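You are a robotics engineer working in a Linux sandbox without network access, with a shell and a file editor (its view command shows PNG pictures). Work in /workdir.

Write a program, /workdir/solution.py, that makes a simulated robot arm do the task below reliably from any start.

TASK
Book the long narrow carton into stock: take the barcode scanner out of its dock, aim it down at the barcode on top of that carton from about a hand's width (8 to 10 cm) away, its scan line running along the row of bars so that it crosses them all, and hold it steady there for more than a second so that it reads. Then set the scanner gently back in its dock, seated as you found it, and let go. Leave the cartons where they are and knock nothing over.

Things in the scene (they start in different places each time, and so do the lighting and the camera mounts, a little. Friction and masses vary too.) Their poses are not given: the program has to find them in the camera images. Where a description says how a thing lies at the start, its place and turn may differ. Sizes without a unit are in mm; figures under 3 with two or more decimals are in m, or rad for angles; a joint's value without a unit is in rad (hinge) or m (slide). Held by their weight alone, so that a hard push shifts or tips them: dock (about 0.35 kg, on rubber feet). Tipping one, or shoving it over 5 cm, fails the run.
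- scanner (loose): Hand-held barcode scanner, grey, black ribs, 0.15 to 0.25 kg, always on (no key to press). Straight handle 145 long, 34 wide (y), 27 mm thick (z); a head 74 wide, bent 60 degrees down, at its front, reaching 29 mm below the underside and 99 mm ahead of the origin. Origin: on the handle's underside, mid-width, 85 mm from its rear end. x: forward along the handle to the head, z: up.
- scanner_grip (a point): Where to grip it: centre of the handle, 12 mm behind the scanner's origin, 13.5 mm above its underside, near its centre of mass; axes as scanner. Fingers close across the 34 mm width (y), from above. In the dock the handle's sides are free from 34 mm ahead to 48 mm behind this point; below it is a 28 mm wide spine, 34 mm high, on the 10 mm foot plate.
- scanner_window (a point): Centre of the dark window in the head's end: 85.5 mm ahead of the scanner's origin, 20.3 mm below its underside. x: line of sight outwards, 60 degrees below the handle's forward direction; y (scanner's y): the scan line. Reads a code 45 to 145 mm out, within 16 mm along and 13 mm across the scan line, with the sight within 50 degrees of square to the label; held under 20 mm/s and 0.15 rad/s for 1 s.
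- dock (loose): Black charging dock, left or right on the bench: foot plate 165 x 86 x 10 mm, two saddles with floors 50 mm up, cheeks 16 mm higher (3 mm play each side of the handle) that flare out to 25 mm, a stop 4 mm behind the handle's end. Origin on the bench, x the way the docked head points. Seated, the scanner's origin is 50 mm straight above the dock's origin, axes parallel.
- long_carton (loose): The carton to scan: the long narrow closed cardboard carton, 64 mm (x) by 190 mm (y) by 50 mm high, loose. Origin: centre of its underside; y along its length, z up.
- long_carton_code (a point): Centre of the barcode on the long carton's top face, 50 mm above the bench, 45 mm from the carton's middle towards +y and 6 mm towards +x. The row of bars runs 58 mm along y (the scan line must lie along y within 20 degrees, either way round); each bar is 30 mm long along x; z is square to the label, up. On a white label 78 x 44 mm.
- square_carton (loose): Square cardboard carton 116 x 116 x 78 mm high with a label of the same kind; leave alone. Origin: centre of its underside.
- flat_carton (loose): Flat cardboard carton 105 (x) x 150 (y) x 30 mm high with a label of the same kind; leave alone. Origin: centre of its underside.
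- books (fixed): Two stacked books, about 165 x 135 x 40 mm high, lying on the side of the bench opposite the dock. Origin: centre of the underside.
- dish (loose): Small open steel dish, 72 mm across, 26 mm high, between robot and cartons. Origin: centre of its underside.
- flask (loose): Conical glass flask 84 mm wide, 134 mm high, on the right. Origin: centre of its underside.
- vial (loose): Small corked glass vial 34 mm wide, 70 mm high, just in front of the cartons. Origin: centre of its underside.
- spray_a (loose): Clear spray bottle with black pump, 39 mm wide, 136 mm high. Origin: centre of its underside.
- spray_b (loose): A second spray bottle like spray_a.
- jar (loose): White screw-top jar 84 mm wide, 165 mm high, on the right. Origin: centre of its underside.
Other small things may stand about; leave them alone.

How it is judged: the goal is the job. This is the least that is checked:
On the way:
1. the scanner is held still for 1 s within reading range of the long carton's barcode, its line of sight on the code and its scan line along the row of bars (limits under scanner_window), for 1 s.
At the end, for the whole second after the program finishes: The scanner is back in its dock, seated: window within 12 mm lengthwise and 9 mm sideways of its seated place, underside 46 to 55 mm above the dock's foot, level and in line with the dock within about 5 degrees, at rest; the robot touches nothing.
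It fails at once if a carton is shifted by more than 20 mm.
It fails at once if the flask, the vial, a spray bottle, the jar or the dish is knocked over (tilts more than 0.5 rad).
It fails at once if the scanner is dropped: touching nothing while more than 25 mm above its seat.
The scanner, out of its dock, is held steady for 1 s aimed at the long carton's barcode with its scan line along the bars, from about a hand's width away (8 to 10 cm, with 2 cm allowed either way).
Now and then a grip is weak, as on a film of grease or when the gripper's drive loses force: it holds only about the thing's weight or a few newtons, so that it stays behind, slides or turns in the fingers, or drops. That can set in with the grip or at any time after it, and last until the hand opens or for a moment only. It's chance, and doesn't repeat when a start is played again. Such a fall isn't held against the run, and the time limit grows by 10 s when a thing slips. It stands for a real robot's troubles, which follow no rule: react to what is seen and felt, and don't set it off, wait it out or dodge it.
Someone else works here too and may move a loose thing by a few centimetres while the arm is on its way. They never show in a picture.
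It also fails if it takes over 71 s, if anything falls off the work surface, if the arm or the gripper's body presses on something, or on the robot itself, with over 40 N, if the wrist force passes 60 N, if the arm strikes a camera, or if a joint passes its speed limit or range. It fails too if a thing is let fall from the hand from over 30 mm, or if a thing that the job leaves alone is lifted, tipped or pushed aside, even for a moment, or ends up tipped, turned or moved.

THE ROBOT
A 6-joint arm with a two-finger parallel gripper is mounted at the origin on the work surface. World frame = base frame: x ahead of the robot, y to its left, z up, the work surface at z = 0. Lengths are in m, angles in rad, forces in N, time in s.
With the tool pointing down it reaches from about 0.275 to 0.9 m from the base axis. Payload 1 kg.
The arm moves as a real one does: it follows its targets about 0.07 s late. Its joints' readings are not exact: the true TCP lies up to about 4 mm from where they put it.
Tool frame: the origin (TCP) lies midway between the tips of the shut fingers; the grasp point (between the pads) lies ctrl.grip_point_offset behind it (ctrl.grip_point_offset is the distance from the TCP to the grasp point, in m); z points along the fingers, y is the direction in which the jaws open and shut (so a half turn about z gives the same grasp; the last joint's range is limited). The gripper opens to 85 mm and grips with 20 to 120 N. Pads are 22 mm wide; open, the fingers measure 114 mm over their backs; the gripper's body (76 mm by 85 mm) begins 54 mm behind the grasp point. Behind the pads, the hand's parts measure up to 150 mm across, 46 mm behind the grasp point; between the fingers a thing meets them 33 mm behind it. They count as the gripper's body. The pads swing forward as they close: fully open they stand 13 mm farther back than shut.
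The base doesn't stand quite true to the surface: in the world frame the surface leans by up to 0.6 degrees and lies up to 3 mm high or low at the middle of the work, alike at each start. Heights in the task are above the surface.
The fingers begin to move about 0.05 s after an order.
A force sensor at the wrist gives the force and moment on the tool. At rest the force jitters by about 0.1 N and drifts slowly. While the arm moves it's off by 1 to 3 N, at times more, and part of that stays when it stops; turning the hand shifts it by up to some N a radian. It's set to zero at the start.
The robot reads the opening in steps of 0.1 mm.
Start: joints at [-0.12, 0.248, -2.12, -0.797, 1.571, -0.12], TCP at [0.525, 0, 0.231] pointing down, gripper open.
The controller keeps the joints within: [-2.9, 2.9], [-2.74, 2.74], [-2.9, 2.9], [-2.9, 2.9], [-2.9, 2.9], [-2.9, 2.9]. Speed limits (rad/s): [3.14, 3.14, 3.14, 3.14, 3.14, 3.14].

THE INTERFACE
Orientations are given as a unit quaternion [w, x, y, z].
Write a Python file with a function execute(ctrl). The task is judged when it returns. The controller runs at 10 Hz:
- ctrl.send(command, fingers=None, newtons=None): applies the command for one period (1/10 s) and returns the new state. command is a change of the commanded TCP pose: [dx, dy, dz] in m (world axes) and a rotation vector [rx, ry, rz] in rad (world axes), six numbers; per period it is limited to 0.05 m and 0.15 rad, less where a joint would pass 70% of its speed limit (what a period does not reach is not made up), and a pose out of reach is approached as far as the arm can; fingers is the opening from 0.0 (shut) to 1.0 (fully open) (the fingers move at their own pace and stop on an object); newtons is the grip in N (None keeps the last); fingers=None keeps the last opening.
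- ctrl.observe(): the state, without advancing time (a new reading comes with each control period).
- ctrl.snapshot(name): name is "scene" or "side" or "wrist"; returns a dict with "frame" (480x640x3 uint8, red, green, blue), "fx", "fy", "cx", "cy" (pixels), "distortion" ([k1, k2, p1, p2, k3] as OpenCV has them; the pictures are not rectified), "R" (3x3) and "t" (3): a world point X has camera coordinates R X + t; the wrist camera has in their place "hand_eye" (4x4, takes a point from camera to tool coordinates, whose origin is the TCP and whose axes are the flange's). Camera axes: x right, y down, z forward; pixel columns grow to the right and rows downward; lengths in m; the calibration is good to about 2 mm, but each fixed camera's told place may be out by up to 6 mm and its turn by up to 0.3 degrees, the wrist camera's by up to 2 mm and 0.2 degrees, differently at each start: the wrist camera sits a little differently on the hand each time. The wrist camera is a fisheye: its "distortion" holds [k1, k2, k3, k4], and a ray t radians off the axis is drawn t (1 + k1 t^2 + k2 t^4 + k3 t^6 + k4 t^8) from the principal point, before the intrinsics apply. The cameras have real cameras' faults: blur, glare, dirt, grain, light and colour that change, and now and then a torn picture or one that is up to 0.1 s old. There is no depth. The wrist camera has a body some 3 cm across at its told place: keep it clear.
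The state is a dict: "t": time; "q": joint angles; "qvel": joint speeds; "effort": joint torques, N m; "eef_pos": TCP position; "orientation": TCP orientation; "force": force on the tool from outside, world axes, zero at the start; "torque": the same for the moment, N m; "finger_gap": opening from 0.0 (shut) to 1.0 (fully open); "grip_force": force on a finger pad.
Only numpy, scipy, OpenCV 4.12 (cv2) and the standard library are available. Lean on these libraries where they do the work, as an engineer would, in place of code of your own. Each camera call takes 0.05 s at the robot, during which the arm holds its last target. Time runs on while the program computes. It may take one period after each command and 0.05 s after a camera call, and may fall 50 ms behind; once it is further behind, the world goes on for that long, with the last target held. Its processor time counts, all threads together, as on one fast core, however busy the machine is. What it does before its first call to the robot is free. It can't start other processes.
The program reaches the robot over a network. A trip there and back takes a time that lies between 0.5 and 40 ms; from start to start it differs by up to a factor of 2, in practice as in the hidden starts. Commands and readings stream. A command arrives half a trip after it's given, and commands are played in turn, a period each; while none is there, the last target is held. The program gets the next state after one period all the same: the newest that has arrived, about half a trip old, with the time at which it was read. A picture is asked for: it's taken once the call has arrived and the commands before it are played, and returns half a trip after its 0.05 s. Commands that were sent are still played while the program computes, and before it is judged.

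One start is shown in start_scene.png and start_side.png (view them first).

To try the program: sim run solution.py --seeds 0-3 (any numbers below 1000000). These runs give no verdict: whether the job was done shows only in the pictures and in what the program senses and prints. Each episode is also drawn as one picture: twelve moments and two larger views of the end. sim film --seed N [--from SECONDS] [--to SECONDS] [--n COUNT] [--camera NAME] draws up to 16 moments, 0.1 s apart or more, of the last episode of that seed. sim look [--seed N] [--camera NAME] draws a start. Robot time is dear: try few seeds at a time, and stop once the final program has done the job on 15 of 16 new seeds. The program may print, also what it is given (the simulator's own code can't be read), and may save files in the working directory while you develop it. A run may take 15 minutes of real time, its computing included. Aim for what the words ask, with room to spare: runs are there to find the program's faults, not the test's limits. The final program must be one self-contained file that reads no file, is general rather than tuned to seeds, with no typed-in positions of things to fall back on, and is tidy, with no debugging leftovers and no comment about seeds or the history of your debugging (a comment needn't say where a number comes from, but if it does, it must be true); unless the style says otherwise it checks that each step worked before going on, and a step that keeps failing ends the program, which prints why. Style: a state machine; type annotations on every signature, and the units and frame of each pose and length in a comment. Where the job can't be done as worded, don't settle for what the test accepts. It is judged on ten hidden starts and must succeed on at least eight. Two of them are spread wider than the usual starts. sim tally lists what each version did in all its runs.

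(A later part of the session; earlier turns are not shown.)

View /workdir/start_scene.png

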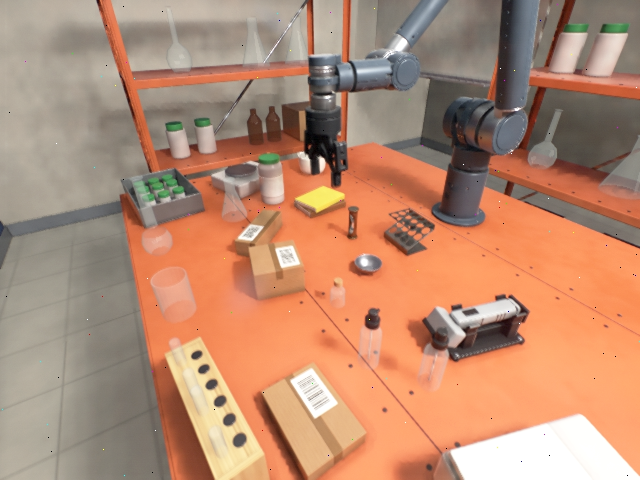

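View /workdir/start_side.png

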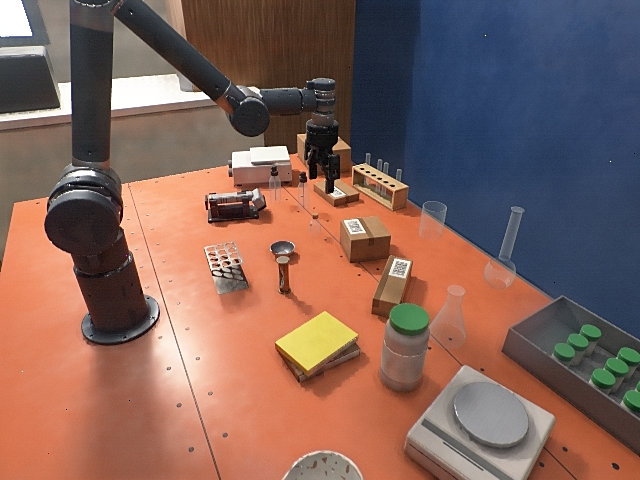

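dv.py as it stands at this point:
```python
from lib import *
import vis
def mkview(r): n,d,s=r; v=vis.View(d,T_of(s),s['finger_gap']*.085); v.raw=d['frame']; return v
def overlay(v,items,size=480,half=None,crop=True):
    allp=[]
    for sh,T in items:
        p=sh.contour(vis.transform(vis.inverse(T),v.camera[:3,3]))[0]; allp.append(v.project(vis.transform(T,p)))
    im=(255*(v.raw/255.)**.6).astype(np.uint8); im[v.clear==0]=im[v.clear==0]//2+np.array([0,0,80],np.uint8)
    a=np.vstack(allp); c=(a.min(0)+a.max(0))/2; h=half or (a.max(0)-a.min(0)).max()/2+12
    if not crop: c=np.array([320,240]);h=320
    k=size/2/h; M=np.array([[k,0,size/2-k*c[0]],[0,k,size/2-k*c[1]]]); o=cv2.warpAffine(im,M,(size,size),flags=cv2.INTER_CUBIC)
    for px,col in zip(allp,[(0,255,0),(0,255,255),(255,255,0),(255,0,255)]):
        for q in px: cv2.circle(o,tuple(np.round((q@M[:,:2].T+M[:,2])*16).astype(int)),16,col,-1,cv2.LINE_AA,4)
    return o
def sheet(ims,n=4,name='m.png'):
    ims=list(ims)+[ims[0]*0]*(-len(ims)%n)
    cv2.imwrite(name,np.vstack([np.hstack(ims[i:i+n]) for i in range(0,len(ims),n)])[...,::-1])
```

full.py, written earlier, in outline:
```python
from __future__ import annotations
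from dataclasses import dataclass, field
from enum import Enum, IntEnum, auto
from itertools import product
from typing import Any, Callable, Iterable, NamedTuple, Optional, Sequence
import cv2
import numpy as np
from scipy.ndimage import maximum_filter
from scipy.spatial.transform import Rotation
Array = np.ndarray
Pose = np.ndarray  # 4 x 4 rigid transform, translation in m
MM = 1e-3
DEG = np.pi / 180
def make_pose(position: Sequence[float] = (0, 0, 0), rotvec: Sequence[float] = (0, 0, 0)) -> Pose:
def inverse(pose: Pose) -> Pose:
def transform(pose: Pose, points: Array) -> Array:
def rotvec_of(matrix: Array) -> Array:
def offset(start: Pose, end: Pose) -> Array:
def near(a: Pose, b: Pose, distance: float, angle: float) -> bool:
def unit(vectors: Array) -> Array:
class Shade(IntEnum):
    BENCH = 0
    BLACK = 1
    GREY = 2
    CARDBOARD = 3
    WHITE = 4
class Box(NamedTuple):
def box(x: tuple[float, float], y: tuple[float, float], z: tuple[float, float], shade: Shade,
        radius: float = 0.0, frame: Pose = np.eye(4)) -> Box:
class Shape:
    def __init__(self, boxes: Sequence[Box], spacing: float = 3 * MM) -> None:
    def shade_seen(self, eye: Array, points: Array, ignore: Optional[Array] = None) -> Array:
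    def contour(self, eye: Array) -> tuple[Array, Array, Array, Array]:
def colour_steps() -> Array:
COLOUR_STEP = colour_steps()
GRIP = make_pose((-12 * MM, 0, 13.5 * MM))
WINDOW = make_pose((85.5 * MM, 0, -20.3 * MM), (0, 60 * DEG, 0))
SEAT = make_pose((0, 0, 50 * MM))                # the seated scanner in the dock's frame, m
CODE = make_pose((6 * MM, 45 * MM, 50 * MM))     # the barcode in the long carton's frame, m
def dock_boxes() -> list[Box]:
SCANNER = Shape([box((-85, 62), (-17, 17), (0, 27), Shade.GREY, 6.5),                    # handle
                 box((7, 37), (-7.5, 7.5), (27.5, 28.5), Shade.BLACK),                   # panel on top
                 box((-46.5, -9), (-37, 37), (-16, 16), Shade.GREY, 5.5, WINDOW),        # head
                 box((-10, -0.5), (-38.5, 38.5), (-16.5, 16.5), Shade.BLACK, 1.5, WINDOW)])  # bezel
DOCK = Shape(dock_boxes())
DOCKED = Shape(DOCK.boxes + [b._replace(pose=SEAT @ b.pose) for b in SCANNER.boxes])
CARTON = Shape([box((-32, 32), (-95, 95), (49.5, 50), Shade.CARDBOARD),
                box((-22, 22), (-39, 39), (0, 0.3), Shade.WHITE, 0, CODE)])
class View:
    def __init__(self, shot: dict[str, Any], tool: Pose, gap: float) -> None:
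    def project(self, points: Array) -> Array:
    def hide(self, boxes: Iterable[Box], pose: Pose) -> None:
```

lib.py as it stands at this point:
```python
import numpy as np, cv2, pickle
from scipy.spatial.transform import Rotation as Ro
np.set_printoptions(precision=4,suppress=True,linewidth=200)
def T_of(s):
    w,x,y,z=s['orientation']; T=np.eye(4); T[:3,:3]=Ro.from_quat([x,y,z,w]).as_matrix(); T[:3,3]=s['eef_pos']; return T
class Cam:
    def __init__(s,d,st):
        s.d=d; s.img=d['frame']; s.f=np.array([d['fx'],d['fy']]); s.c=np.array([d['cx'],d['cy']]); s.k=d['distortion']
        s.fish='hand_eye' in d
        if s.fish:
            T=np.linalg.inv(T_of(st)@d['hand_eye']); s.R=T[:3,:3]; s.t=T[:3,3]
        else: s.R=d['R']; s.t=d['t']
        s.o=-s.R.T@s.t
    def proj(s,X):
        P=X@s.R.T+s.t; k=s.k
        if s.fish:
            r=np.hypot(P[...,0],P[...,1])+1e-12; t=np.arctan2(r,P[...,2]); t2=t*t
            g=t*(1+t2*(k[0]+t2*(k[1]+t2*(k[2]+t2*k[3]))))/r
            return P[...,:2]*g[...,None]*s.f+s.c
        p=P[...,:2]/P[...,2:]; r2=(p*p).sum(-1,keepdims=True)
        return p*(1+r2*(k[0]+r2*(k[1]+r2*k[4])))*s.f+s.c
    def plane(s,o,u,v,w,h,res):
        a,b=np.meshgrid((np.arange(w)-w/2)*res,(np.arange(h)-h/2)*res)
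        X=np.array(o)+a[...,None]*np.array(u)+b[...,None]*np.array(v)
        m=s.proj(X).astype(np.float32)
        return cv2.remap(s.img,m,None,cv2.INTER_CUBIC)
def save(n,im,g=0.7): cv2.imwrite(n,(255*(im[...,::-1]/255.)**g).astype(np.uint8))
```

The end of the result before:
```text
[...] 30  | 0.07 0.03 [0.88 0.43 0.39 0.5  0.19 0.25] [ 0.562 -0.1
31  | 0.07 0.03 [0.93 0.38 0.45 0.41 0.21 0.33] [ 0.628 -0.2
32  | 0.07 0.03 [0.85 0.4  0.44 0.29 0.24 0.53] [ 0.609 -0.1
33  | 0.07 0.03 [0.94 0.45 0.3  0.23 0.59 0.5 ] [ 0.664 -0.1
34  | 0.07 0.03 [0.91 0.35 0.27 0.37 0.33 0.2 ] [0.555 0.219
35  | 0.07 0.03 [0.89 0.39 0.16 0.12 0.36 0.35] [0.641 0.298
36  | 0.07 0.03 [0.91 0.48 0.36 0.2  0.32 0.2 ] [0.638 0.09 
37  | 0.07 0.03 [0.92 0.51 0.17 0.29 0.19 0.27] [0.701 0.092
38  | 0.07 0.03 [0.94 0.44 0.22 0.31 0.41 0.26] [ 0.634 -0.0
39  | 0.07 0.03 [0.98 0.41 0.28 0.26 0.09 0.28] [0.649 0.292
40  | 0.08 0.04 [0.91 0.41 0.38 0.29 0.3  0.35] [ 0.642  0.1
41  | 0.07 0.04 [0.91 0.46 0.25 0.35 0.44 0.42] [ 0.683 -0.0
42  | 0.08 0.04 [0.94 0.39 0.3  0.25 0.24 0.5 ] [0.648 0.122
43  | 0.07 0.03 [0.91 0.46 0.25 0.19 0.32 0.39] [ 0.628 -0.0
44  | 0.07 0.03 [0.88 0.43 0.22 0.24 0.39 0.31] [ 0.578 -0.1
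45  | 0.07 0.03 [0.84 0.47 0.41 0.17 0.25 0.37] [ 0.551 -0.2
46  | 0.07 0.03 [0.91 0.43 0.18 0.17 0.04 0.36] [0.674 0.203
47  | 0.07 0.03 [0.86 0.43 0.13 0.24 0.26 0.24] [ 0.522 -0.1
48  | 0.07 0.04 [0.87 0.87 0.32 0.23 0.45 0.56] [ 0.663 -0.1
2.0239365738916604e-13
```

```bash
cd /workdir; sim run dev.py --seeds 2,5,37 || sim run dev.py --seeds 2-4
```

```text
seed 2: ran (17.12 s, 1.91 s of it while the program computed)
  peaks (forces smoothed over 0.04 s; joint_speed as a share of its limit): {'wrist_N': 3.14, 'joint_speed': 0.38}
  printed:
    data/run_002_5281.pkl
    0.6 SURVEY
      find docked scanner 0.91 638 [ 0.35  -0.28  -0.002  0.003 -0.002 -0.253]
      find long carton 0.39 500 [ 6.260e-01 -1.400e-01 -2.000e-03  0.000e+00 -1.000e-03  2.993e+00]
    2.4 s, SURVEY: the long carton was not found
    2.4 SURVEY
      find docked scanner 0.89 821 [ 0.35  -0.281 -0.004  0.003 -0.001 -0.259]
      find long carton 0.74 500 [ 5.470e-01  1.670e-01 -2.000e-03 -1.000e-03 -0.000e+00  2.113e+00]
    5.0 APPROACH
      track docked scanner 0.95 342 [ 2.3 -1.   1.  -0.1 -0.   0.7]
      track docked scanner 0.91 278 [-0.6  0.5  0.3 -0.  -0.1  0.1]
    10.2 GRASP
      track docked scanner 0.88 231 [ 0.   0.1  0.2  0.  -0.2  0.1]
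    11.8 LIFT
      held 0.89 174 [ -1.3  -0.8 -28.1   0.1   0.9   0.1] 5.230025947093964 [ 0.2 -1.2  0.5]
    12.7 s, LIFT: the scanner shifted in the fingers
    12.7 RETURN
    13.4 s, RETURN: the scanner slipped out of the fingers
    13.4 RECOVER
    Done after 15.8 s: barcode scanned, scanner seated.
seed 5: ran (28.56 s, 0.77 s of it while the program computed)
  peaks (forces smoothed over 0.04 s; joint_speed as a share of its limit): {'wrist_N': 4.21, 'joint_speed': 0.32}
  printed:
    data/run_002_5281.pkl
    0.6 SURVEY
      find docked scanner 0.86 594 [ 0.398  0.237 -0.001 -0.    -0.003 -0.126]
      find long carton 0.91 500 [ 6.360e-01 -2.200e-01 -1.000e-03  2.000e-03  0.000e+00 -1.907e+00]
    2.4 APPROACH
      track docked scanner 0.91 342 [-2.1 -0.1 -0.5  0.2  0.  -0.3]
      track docked scanner 0.91 319 [-0.3 -0.   0.2  0.3 -0.   0. ]
    6.7 GRASP
      track docked scanner 0.85 232 [ 0.1 -0.2  0.1  0.  -0.2  0.1]
    8.3 LIFT
      held 0.9 136 [-0.2 -0.4 -0.5 -0.1 -0.6  0. ] 61.449841260910034 [ 0.4 -0.1 -1.2]
    9.3 AIM
      held 0.9 137 [-0.2 -0.5 -1.4 -0.1 -1.   0. ] 61.24420523643494 [ 0.9 -1.1 -1.7]
      track long carton 0.83 174 [-0.3 -2.4 -1.6  0.  -0.   0.4]
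    13.8 READ
      held 0.87 137 [-0.2 -0.5 -1.2 -0.1 -0.9 -0. ] 61.27246856689453 [ 0.7 -1.4 -1.5]
      track long carton 0.9 162 [-0.2 -0.1 -0.4  0.  -0.   0.1]
      aim [ 0.1 -0.4  0.1  0.2] [-0.49  0.69 -1.53 -0.56  2.11  1.39]
      held 0.87 137 [-0.2 -0.5 -1.2 -0.2 -0.9 -0.1] 61.272525787353516 [ 0.5 -1.7 -1.6]
      track long carton 0.91 162 [-0.   0.1 -0.1  0.  -0.   0. ]
      aim [ 0.1 -0.1  0.   0.2] [-0.49  0.69 -1.53 -0.56  2.11  1.39]
    16.6 RETURN
      held 0.91 136 [-0.2 -0.4 -0.2 -0.2 -0.6 -0. ] 61.34282112121582 [ 0.2 -0.2 -1.5]
      track dock 0.96 194 [ 1.1  0.6  0.3  0.1 -0.   0.2]
    20.0 SEAT
      held 0.91 137 [-0.3 -0.4 -1.2 -0.2 -0.9  0. ] 61.26575231552124 [ 0.  -0.3 -1.5]
      lastlook 0.98 37 [-0.  -0.2  0.4 -0.  -0.  -0.1]
      seat dz -1.2975661216973675 [-1.  -0.5  3. ]
    25.4 RELEASE
      track docked scanner 0.89 314 [ 1.6  0.1  0.3 -0.2  0.1  0.1]
    Done after 27.2 s: barcode scanned, scanner seated.
seed 37: ran (26.02 s, 0.82 s of it while the program computed)
  peaks (forces smoothed over 0.04 s; joint_speed as a share of its limit): {'wrist_N': 3.74, 'joint_speed': 0.41}
  printed:
    data/run_002_5281.pkl
    0.6 SURVEY
      find docked scanner 0.77 640 [ 0.414  0.236 -0.    -0.001 -0.001  0.124]
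      find long carton 0.88 500 [7.010e-01 9.200e-02 2.000e-03 0.000e+00 1.000e-03 2.416e+00]
    2.4 APPROACH
      track docked scanner 0.95 342 [-1.9  1.3 -2.1  0.1 -0.  -0.2]
      track docked scanner 0.9 318 [-0.6 -0.1  0.6  0.2 -0.1  0.1]
    6.3 GRASP
      track docked scanner 0.87 231 [-0.1 -0.1  0.3  0.1 -0.2  0.1]
    7.9 LIFT
      held 0.89 135 [-0.7  0.3 -0.2  0.  -0.5  0.1] 61.305845975875854 [ 0.1 -0.5 -2.3]
    8.8 AIM
      held 0.78 136 [-0.6  0.4 -1.3  0.  -1.   0.1] 61.1266028881073 [ 0.3  0.4 -1.8]
      track long carton 0.92 168 [ 0.8  0.1 -1.8  0.1  0.   0.1]
    12.6 READ
      held 0.86 136 [-0.7  0.4 -1.6 -0.  -1.1  0. ] 61.13417029380798 [ 0.5  0.6 -1.9]
      track long carton 0.82 154 [ 0.4 -0.   0.   0.   0.  -0.2]
      aim [-0.3 -0.2 -1.2  0.2] [-0.04  0.6  -1.47 -0.06  1.9   0.61]
      held 0.77 136 [-0.7  0.4 -1.5 -0.  -1.  -0. ] 61.13350868225098 [ 0.4  0.4 -1.6]
      track long carton 0.85 155 [-0.1  0.  -0.2  0.   0.   0.2]
      aim [-0.3 -0.1 -0.7  0.1] [-0.04  0.6  -1.47 -0.06  1.9   0.61]
    15.1 RETURN
      held 0.88 135 [-0.6  0.4  0.7  0.  -0.2  0. ] 61.15915775299072 [ 0.  -0.  -2.4]
      track dock 0.89 191 [ 1.7  0.7 -0.5  0.1 -0.   0.7]
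    17.9 SEAT
      held 0.9 135 [-0.7  0.4 -0.2  0.  -0.6  0. ] 61.162837743759155 [ 0.1  0.3 -2.3]
      lastlook 0.99 33 [-0.  -0.6  0.   0.  -0.  -0.7]
      seat dz 0.17983500210288356 [-0.1  0.   1.7]
    23.1 RELEASE
      track docked scanner 0.85 314 [ 2.8 -0.   0.7 -0.2  0.1 -0.1]
    Done after 24.7 s: barcode scanned, scanner seated.
seed 2 drawn, picture: /workdir/pics/film_5_2.png
seed 5 drawn, picture: /workdir/pics/film_5_5.png
seed 37 drawn, picture: /workdir/pics/film_5_37.png
3 run
```

View /workdir/pics/film_5_5.png

View /workdir/pics/film_5_2.png

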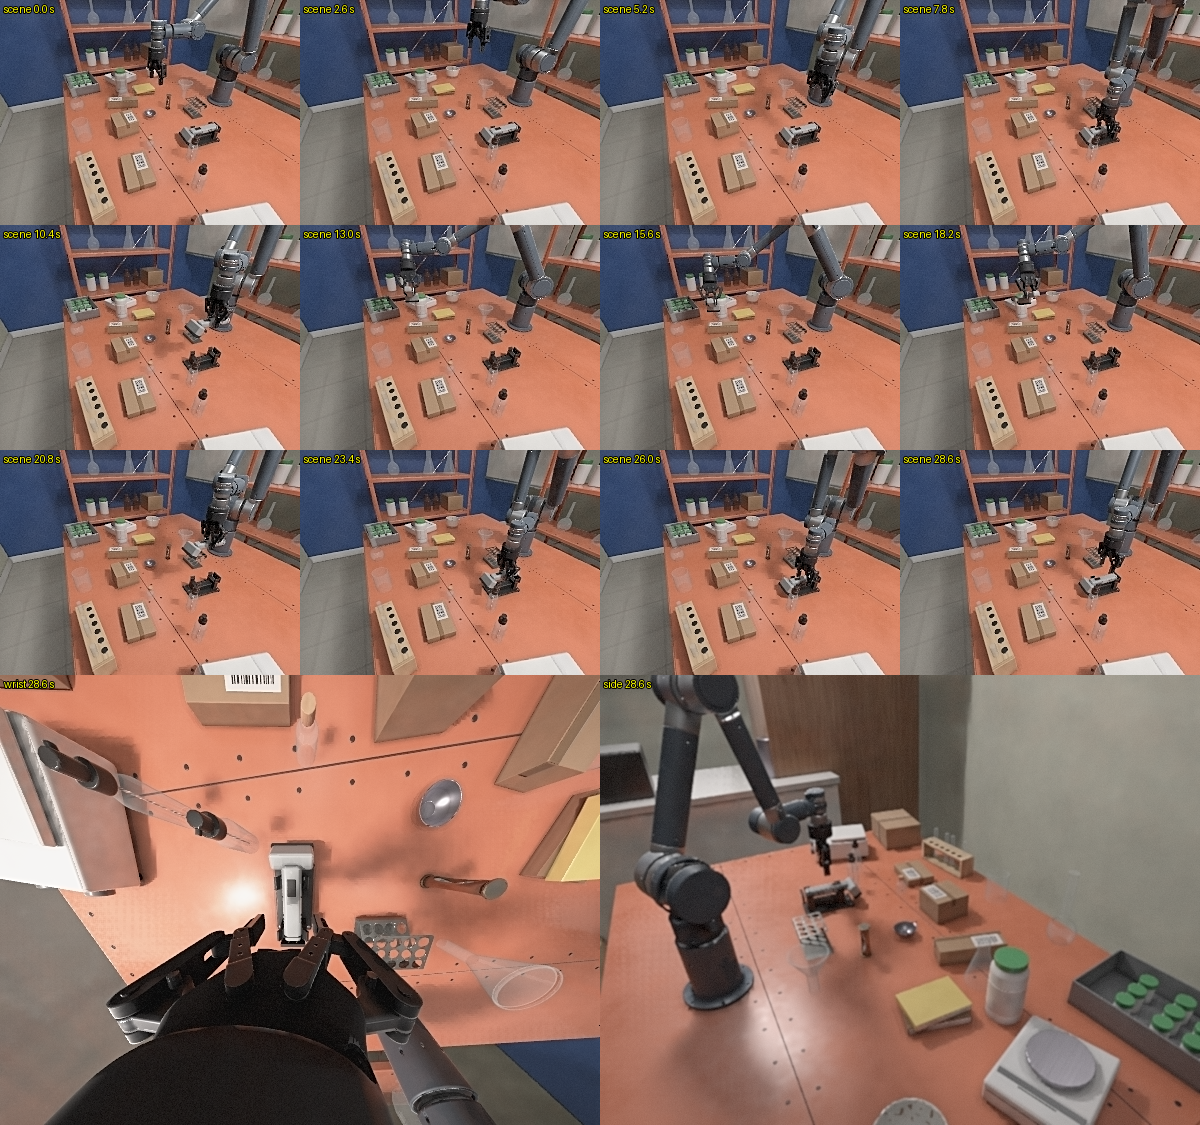

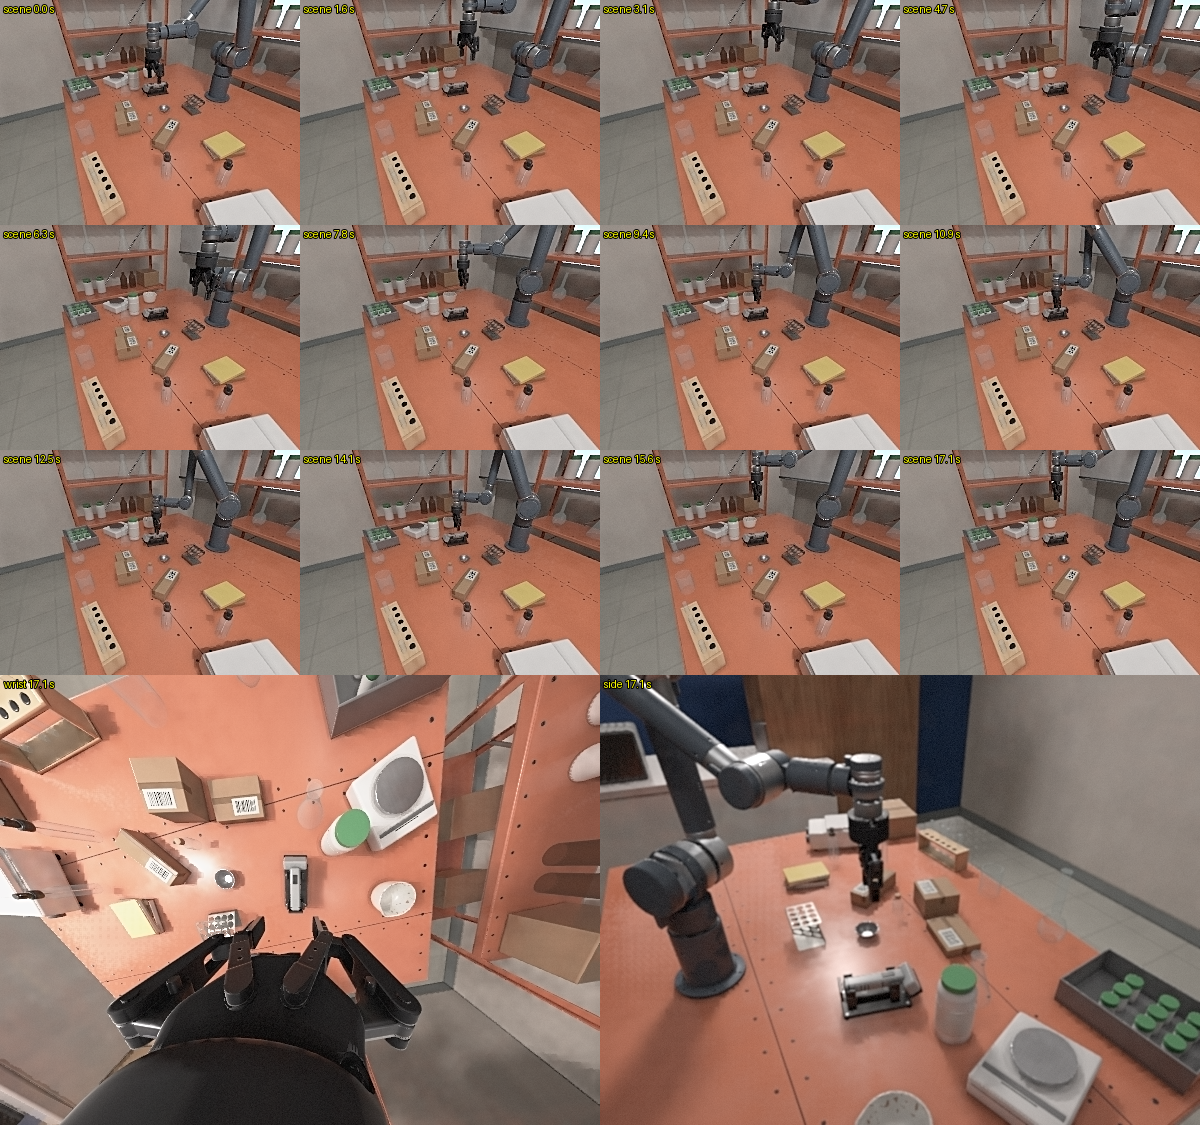

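```bash
cd /workdir; sed -i "s|import random; name=.*|name='data/run_%03d_%s.pkl'%(k,os.urandom(2).hex()); print(name)|" rec.py; cat > t6.py <<'E'
from dv import *
from full import *
import sys,copy
rec,log=pickle.load(open('data/run_002_5281.pkl','rb'))
V=[mkview(r) for r in rec]; T0=find(V[:2],SEATED_SCANNER); U=[1e3,1e3,1e3,57,57,57]
T0=fit_shape([V[3]],DOCKED,T0,ON_BENCH).pose; ims=[]
for i in (2,3,4,len(V)-1):
    v=V[i]; a=fit_shape([v],DOCKED,T0,ON_BENCH); b=fit_shape([v],SCANNER,a.pose@SEAT,np.array([.01,.005,.005,.02,.05,.05])); v.hide(SCANNER.boxes,b.pose); c=fit_shape([v],DOCK,a.pose,ON_BENCH)
    print(i,v.tool[:3,3]); 
    for f,r in ((a,T0),(b,T0@SEAT),(c,T0)): print('   ',round(f.support,2),f.count,(offset(r,f.pose)*U).round(1))
    ims.append(overlay(v,[(SCANNER,b.pose),(DOCK,c.pose)]))
for i in (5,6,8,9,10): ims.append(overlay(V[i],[(DOCK,T0)],crop=False))
ims+=[overlay(V[i],[(DOCKED,T0)],crop=False) for i in (0,1)]
sheet(ims)
for s in log: 
    if 6.5<s['t']<9 or 20.5<s['t']<24: print(round(s['t'],1),s['eef_pos'],s['force'].round(1),round(s['finger_gap']*85,1),round(s['grip_force'],1))
E
python3 t6.py
```

View /workdir/m.png

```text
  find docked scanner 0.86 594 [ 0.398  0.237 -0.001 -0.    -0.003 -0.126]
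2 [0.3666 0.2409 0.2246]
    0.91 386 [ 0.2  0.2 -0.   0.1  0.   0. ]
    0.91 221 [ 0.3  0.2 -0.8  0.2 -0.2 -0. ]
    0.93 156 [0.1 0.3 0.  0.1 0.  0.1]
3 [0.3842 0.2385 0.1   ]
    0.91 319 [-0.   0.   0.3  0.2  0.   0.1]
    0.9 204 [ 0.  -0.4  0.4 -0.2  0.1  0.2]
    0.95 91 [-0.3  0.3  0.5  0.2 -0.1  0.3]
4 [0.3835 0.2382 0.0454]
    0.84 233 [ 0.1 -0.2  0.3  0.1 -0.2  0.2]
    0.83 148 [-0.1 -0.4 -0.7 -0.2 -0.8  0.1]
    0.94 67 [-0.5 -0.1  0.3  0.1 -0.2  0.4]
11 [0.3859 0.2387 0.1272]
    0.89 314 [ 2.8  0.4  0.8 -0.   0.1  0.5]
    0.93 171 [ 3.   0.4  0.5 -0.2  0.3  0.6]
    0.95 109 [-0.4  0.2  0.9  0.   0.1  0.3]
6.5 [0.3843 0.239  0.1002] [ 0.3 -0.1 -0.1] 62.0 0.0
6.6 [0.3842 0.2387 0.1001] [ 0.1 -0.1 -0.2] 62.0 0.0
6.7 [0.3842 0.2385 0.1   ] [ 0.4 -0.1  0. ] 62.0 0.0
6.9 [0.3844 0.2386 0.1002] [ 0.   0.2 -0.3] 62.0 0.0
7.0 [0.3853 0.2391 0.0984] [0.2 0.2 0.5] 62.0 0.0
7.1 [0.3848 0.2388 0.0909] [-0.2 -0.2  0.5] 62.0 0.0
7.2 [0.3846 0.2386 0.0811] [-0.9  0.3  0.8] 62.0 0.0
7.3 [0.3844 0.2385 0.0702] [ 0.8 -0.8  0.4] 62.0 0.0
7.4 [0.3841 0.2383 0.0598] [ 0.7 -0.  -0.1] 62.0 0.0
7.5 [0.3835 0.238  0.0512] [ 0.7 -0.6 -0.5] 62.0 0.0
7.6 [0.3831 0.2378 0.0461] [ 0.1 -0.4 -0.6] 62.0 0.0
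7.7 [0.3834 0.2379 0.0452] [ 0.1  0.1 -0.3] 62.0 0.0
7.8 [0.3836 0.2382 0.0454] [0.5 0.1 0.1] 62.0 0.0
7.9 [0.3835 0.2382 0.0454] [ 0.3  0.  -0. ] 62.0 0.0
8.0 [0.3836 0.2381 0.0454] [ 0.2  0.  -0.1] 57.3 0.0
8.1 [0.3835 0.2381 0.0454] [ 0.2  0.2 -0. ] 42.6 0.0
8.2 [0.3837 0.2383 0.0457] [ 0.6  0.1 -0.5] 33.1 61.6
8.3 [0.3837 0.2384 0.0456] [-0.3 -0.1  3.3] 33.1 61.8
8.4 [0.3837 0.2384 0.0456] [ 0.7  0.3 -0.2] 33.1 61.7
8.5 [0.383  0.238  0.0473] [-0.1 -0.  -2.8] 33.1 61.5
8.6 [0.3842 0.2385 0.0545] [ 0.5  0.7 -2. ] 33.1 61.5
8.7 [0.3851 0.2389 0.0631] [ 1.4  0.  -1.7] 33.1 61.4
8.8 [0.3854 0.2391 0.0707] [ 0.6  0.3 -0.7] 33.1 61.4
8.9 [0.385  0.239  0.0753] [ 0.1  0.1 -0.5] 33.1 61.4
20.5 [0.3612 0.1604 0.2237] [ 0.2  0.3 -1. ] 33.1 61.3
20.6 [0.3674 0.1801 0.2236] [-0.2 -0.8 -2.4] 33.1 61.3
20.7 [0.3738 0.1996 0.2238] [ 0.2 -1.  -2.7] 33.1 61.3
20.8 [0.3793 0.2167 0.224 ] [ 0.9  0.7 -1.7] 33.1 61.3
20.9 [0.3825 0.2295 0.2235] [ 0.8  0.6 -0.9] 33.1 61.3
21.0 [0.3847 0.2369 0.2236] [ 0.3  0.6 -1. ] 33.1 61.3
21.1 [0.3852 0.2389 0.223 ] [0.6 0.4 0. ] 33.1 61.3
21.2 [0.3866 0.2395 0.2194] [1.3 0.7 0.8] 33.1 61.3
21.3 [0.387  0.2398 0.2085] [0.9 1.1 1. ] 33.1 61.3
21.4 [0.3869 0.2397 0.1916] [ 0.3 -0.4 -1.6] 33.1 61.3
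21.5 [0.387  0.2398 0.1714] [-0.6  0.1 -1. ] 33.1 61.3
21.6 [0.387  0.2397 0.1494] [-0.9  0.  -1. ] 33.1 61.3
21.7 [0.387  0.2395 0.1279] [ 0.3 -0.9 -1.9] 33.1 61.3
21.8 [0.3869 0.2394 0.109 ] [ 1.1 -0.3 -2. ] 33.1 61.3
21.9 [0.3867 0.2393 0.0946] [ 0.8 -1.  -2.3] 33.1 61.3
22.0 [0.3866 0.2393 0.0862] [ 0.5 -0.5 -2.7] 33.1 61.3
22.1 [0.3864 0.2394 0.0846] [ 0.1  0.4 -2. ] 33.1 61.3
22.2 [0.3862 0.2394 0.0849] [ 0.5  0.4 -1.5] 33.1 61.3
22.3 [0.3854 0.2391 0.0846] [-0.3  0.3 -1.6] 33.1 61.3
22.4 [0.3851 0.2389 0.0844] [ 0.2 -0.  -1.4] 33.1 61.3
22.5 [0.3851 0.2388 0.0844] [ 0.4 -0.2 -1.4] 33.1 61.3
22.6 [0.3851 0.2388 0.0846] [ 0.  -0.3 -1.5] 33.1 61.3
22.8 [0.3852 0.2389 0.085 ] [ 0.2 -0.1 -1.6] 33.1 61.3
22.9 [0.3863 0.2396 0.0855] [ 0.1  0.2 -0.6] 33.1 61.3
23.0 [0.3856 0.2395 0.082 ] [ 0.  -0.1 -2.2] 33.1 61.3
23.1 [0.3854 0.2394 0.079 ] [ 0.4 -0.4 -2.2] 33.1 61.3
23.2 [0.3855 0.2392 0.0779] [ 0.  -0.1 -1.7] 33.1 61.3
23.3 [0.3857 0.239  0.078 ] [-0.   0.  -1.4] 33.1 61.3
23.4 [0.3861 0.2391 0.0777] [ 0.2 -0.2 -0.6] 33.1 61.3
23.5 [0.3858 0.2388 0.0747] [ 0.   0.2 -1.6] 33.1 61.3
23.6 [0.386  0.2388 0.0721] [-0.5 -0.4 -1.5] 33.1 61.3
23.7 [0.386  0.2388 0.0695] [-0.2 -0.3 -1.9] 33.1 61.3
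23.8 [0.3858 0.2387 0.0669] [ 0.2 -0.3 -2. ] 33.1 61.3
23.9 [0.3858 0.2387 0.0645] [ 0.1  0.2 -1.4] 33.1 61.3
```

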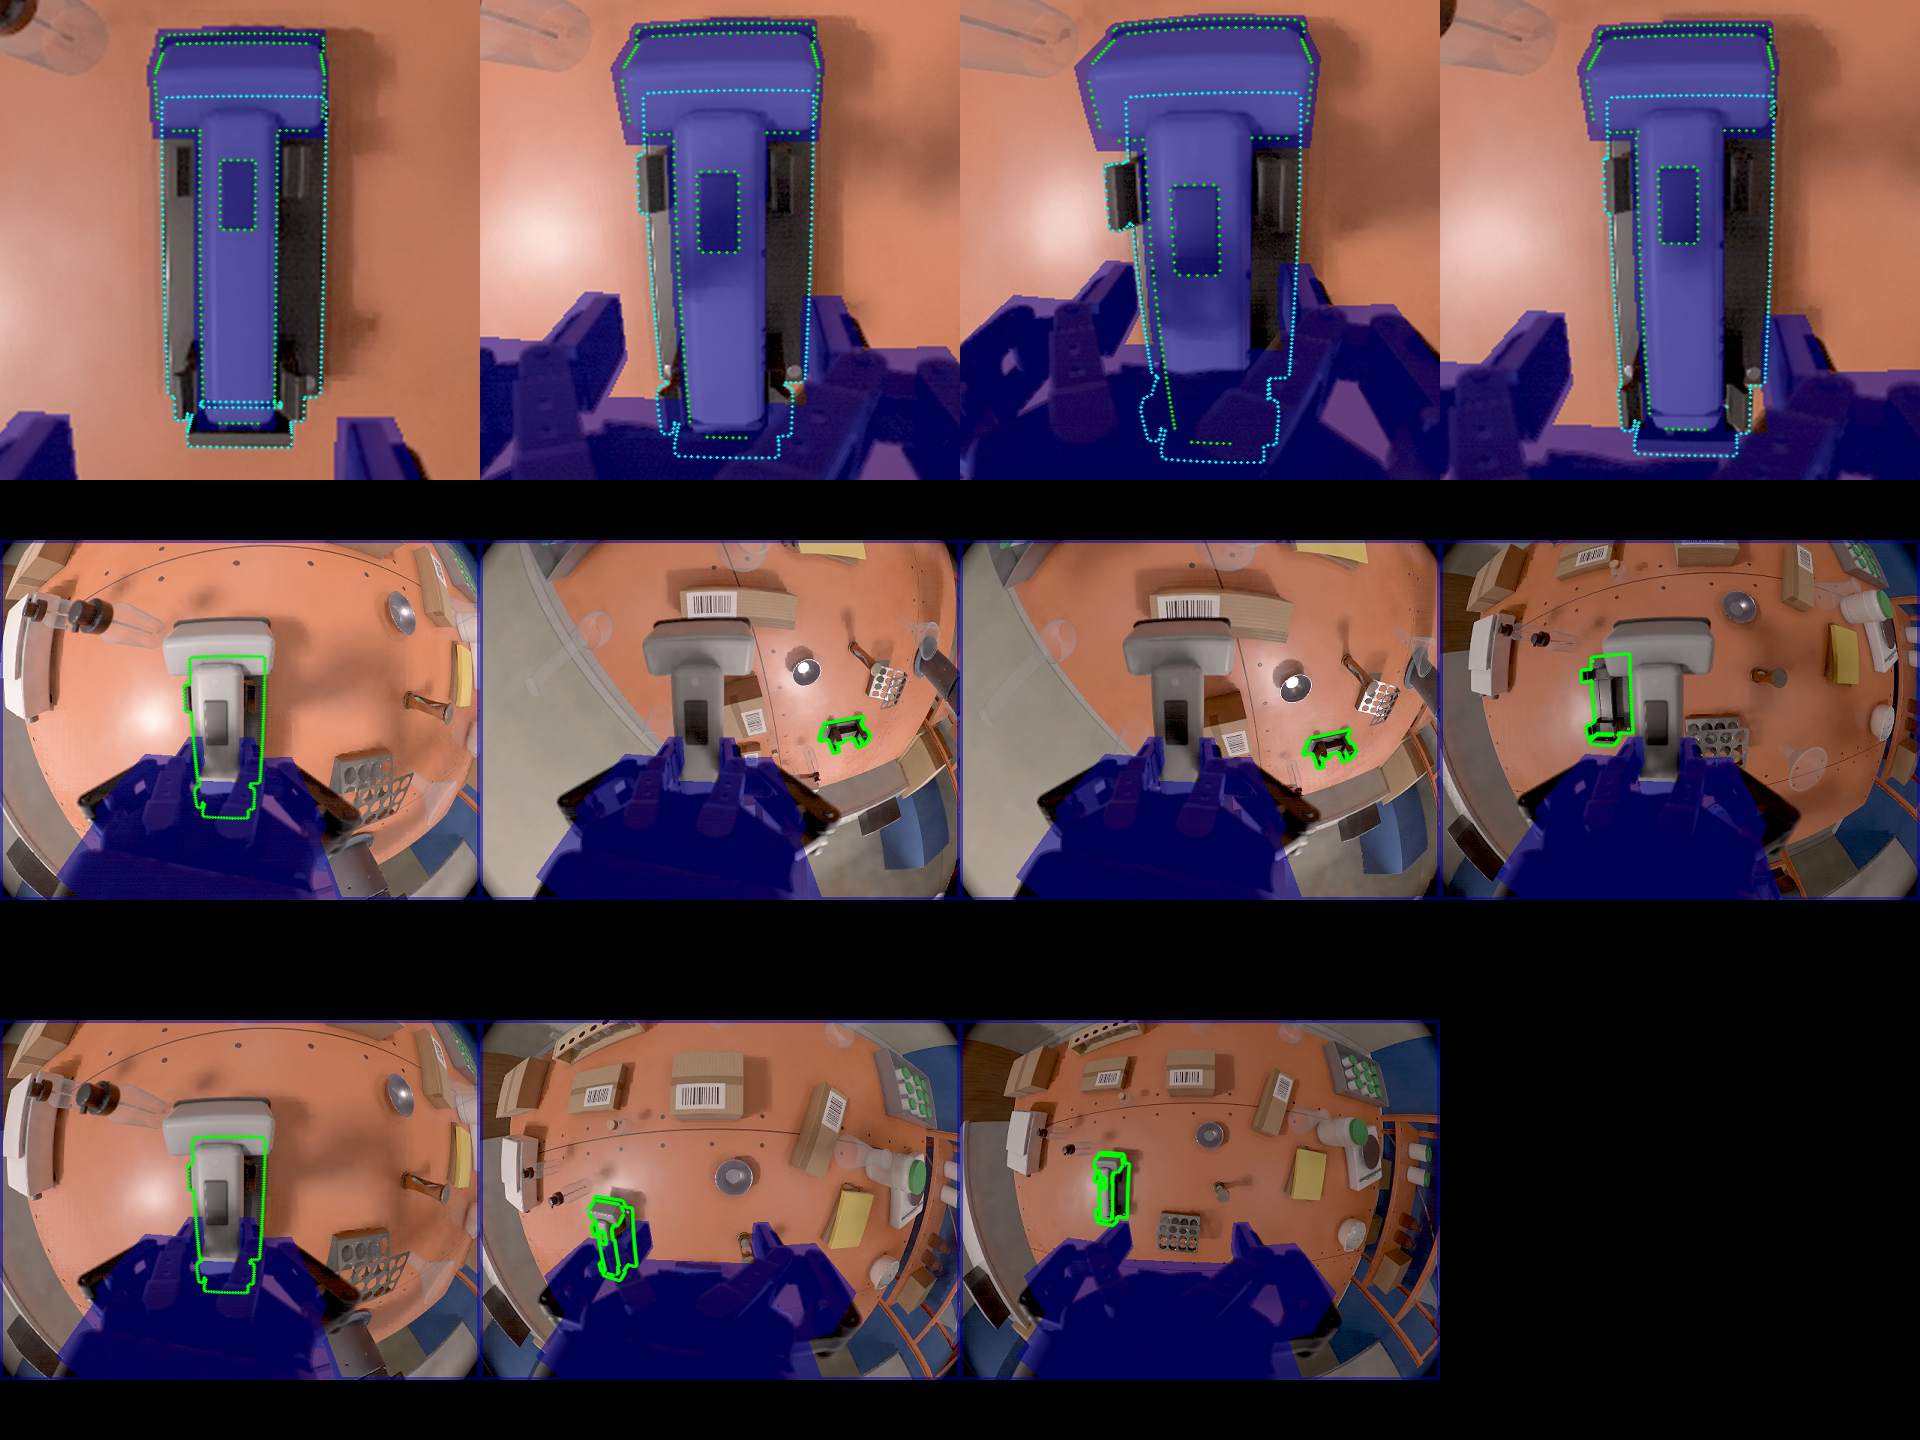

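```bash
cd /workdir; python3 -c "
from lib import *
rec,log=pickle.load(open('data/run_002_5281.pkl','rb'))
def av(a,b):
  L=[s for s in log if a<s['t']<b]; return np.mean([np.r_[s['force'],s['torque']] for s in L],0),T_of(L[0])
a,T=av(7.7,8.05); b,_=av(9.05,9.35); c,_=av(22.35,22.75); d,_=av(26.8,27.3)
print(a,b,c,d,sep='\n')
for x in (b-a,c-d): print(T[:3,:3].T@x[:3],T[:3,:3].T@x[3:])
"
```

```text
[ 0.3187  0.0488 -0.0072 -0.0065 -0.0027  0.0015]
[ 0.2655 -0.1188 -1.4985 -0.0183  0.0288 -0.0083]
[ 0.1832 -0.1646 -1.4311 -0.0097  0.0188 -0.0046]
[ 0.2506 -0.1255 -0.0144 -0.013  -0.0071 -0.0026]
[-0.0349  0.1857  1.4897] [-0.0159 -0.0296  0.01  ]
[-0.0656  0.0596  1.4161] [-0.0001 -0.0261  0.0022]
```

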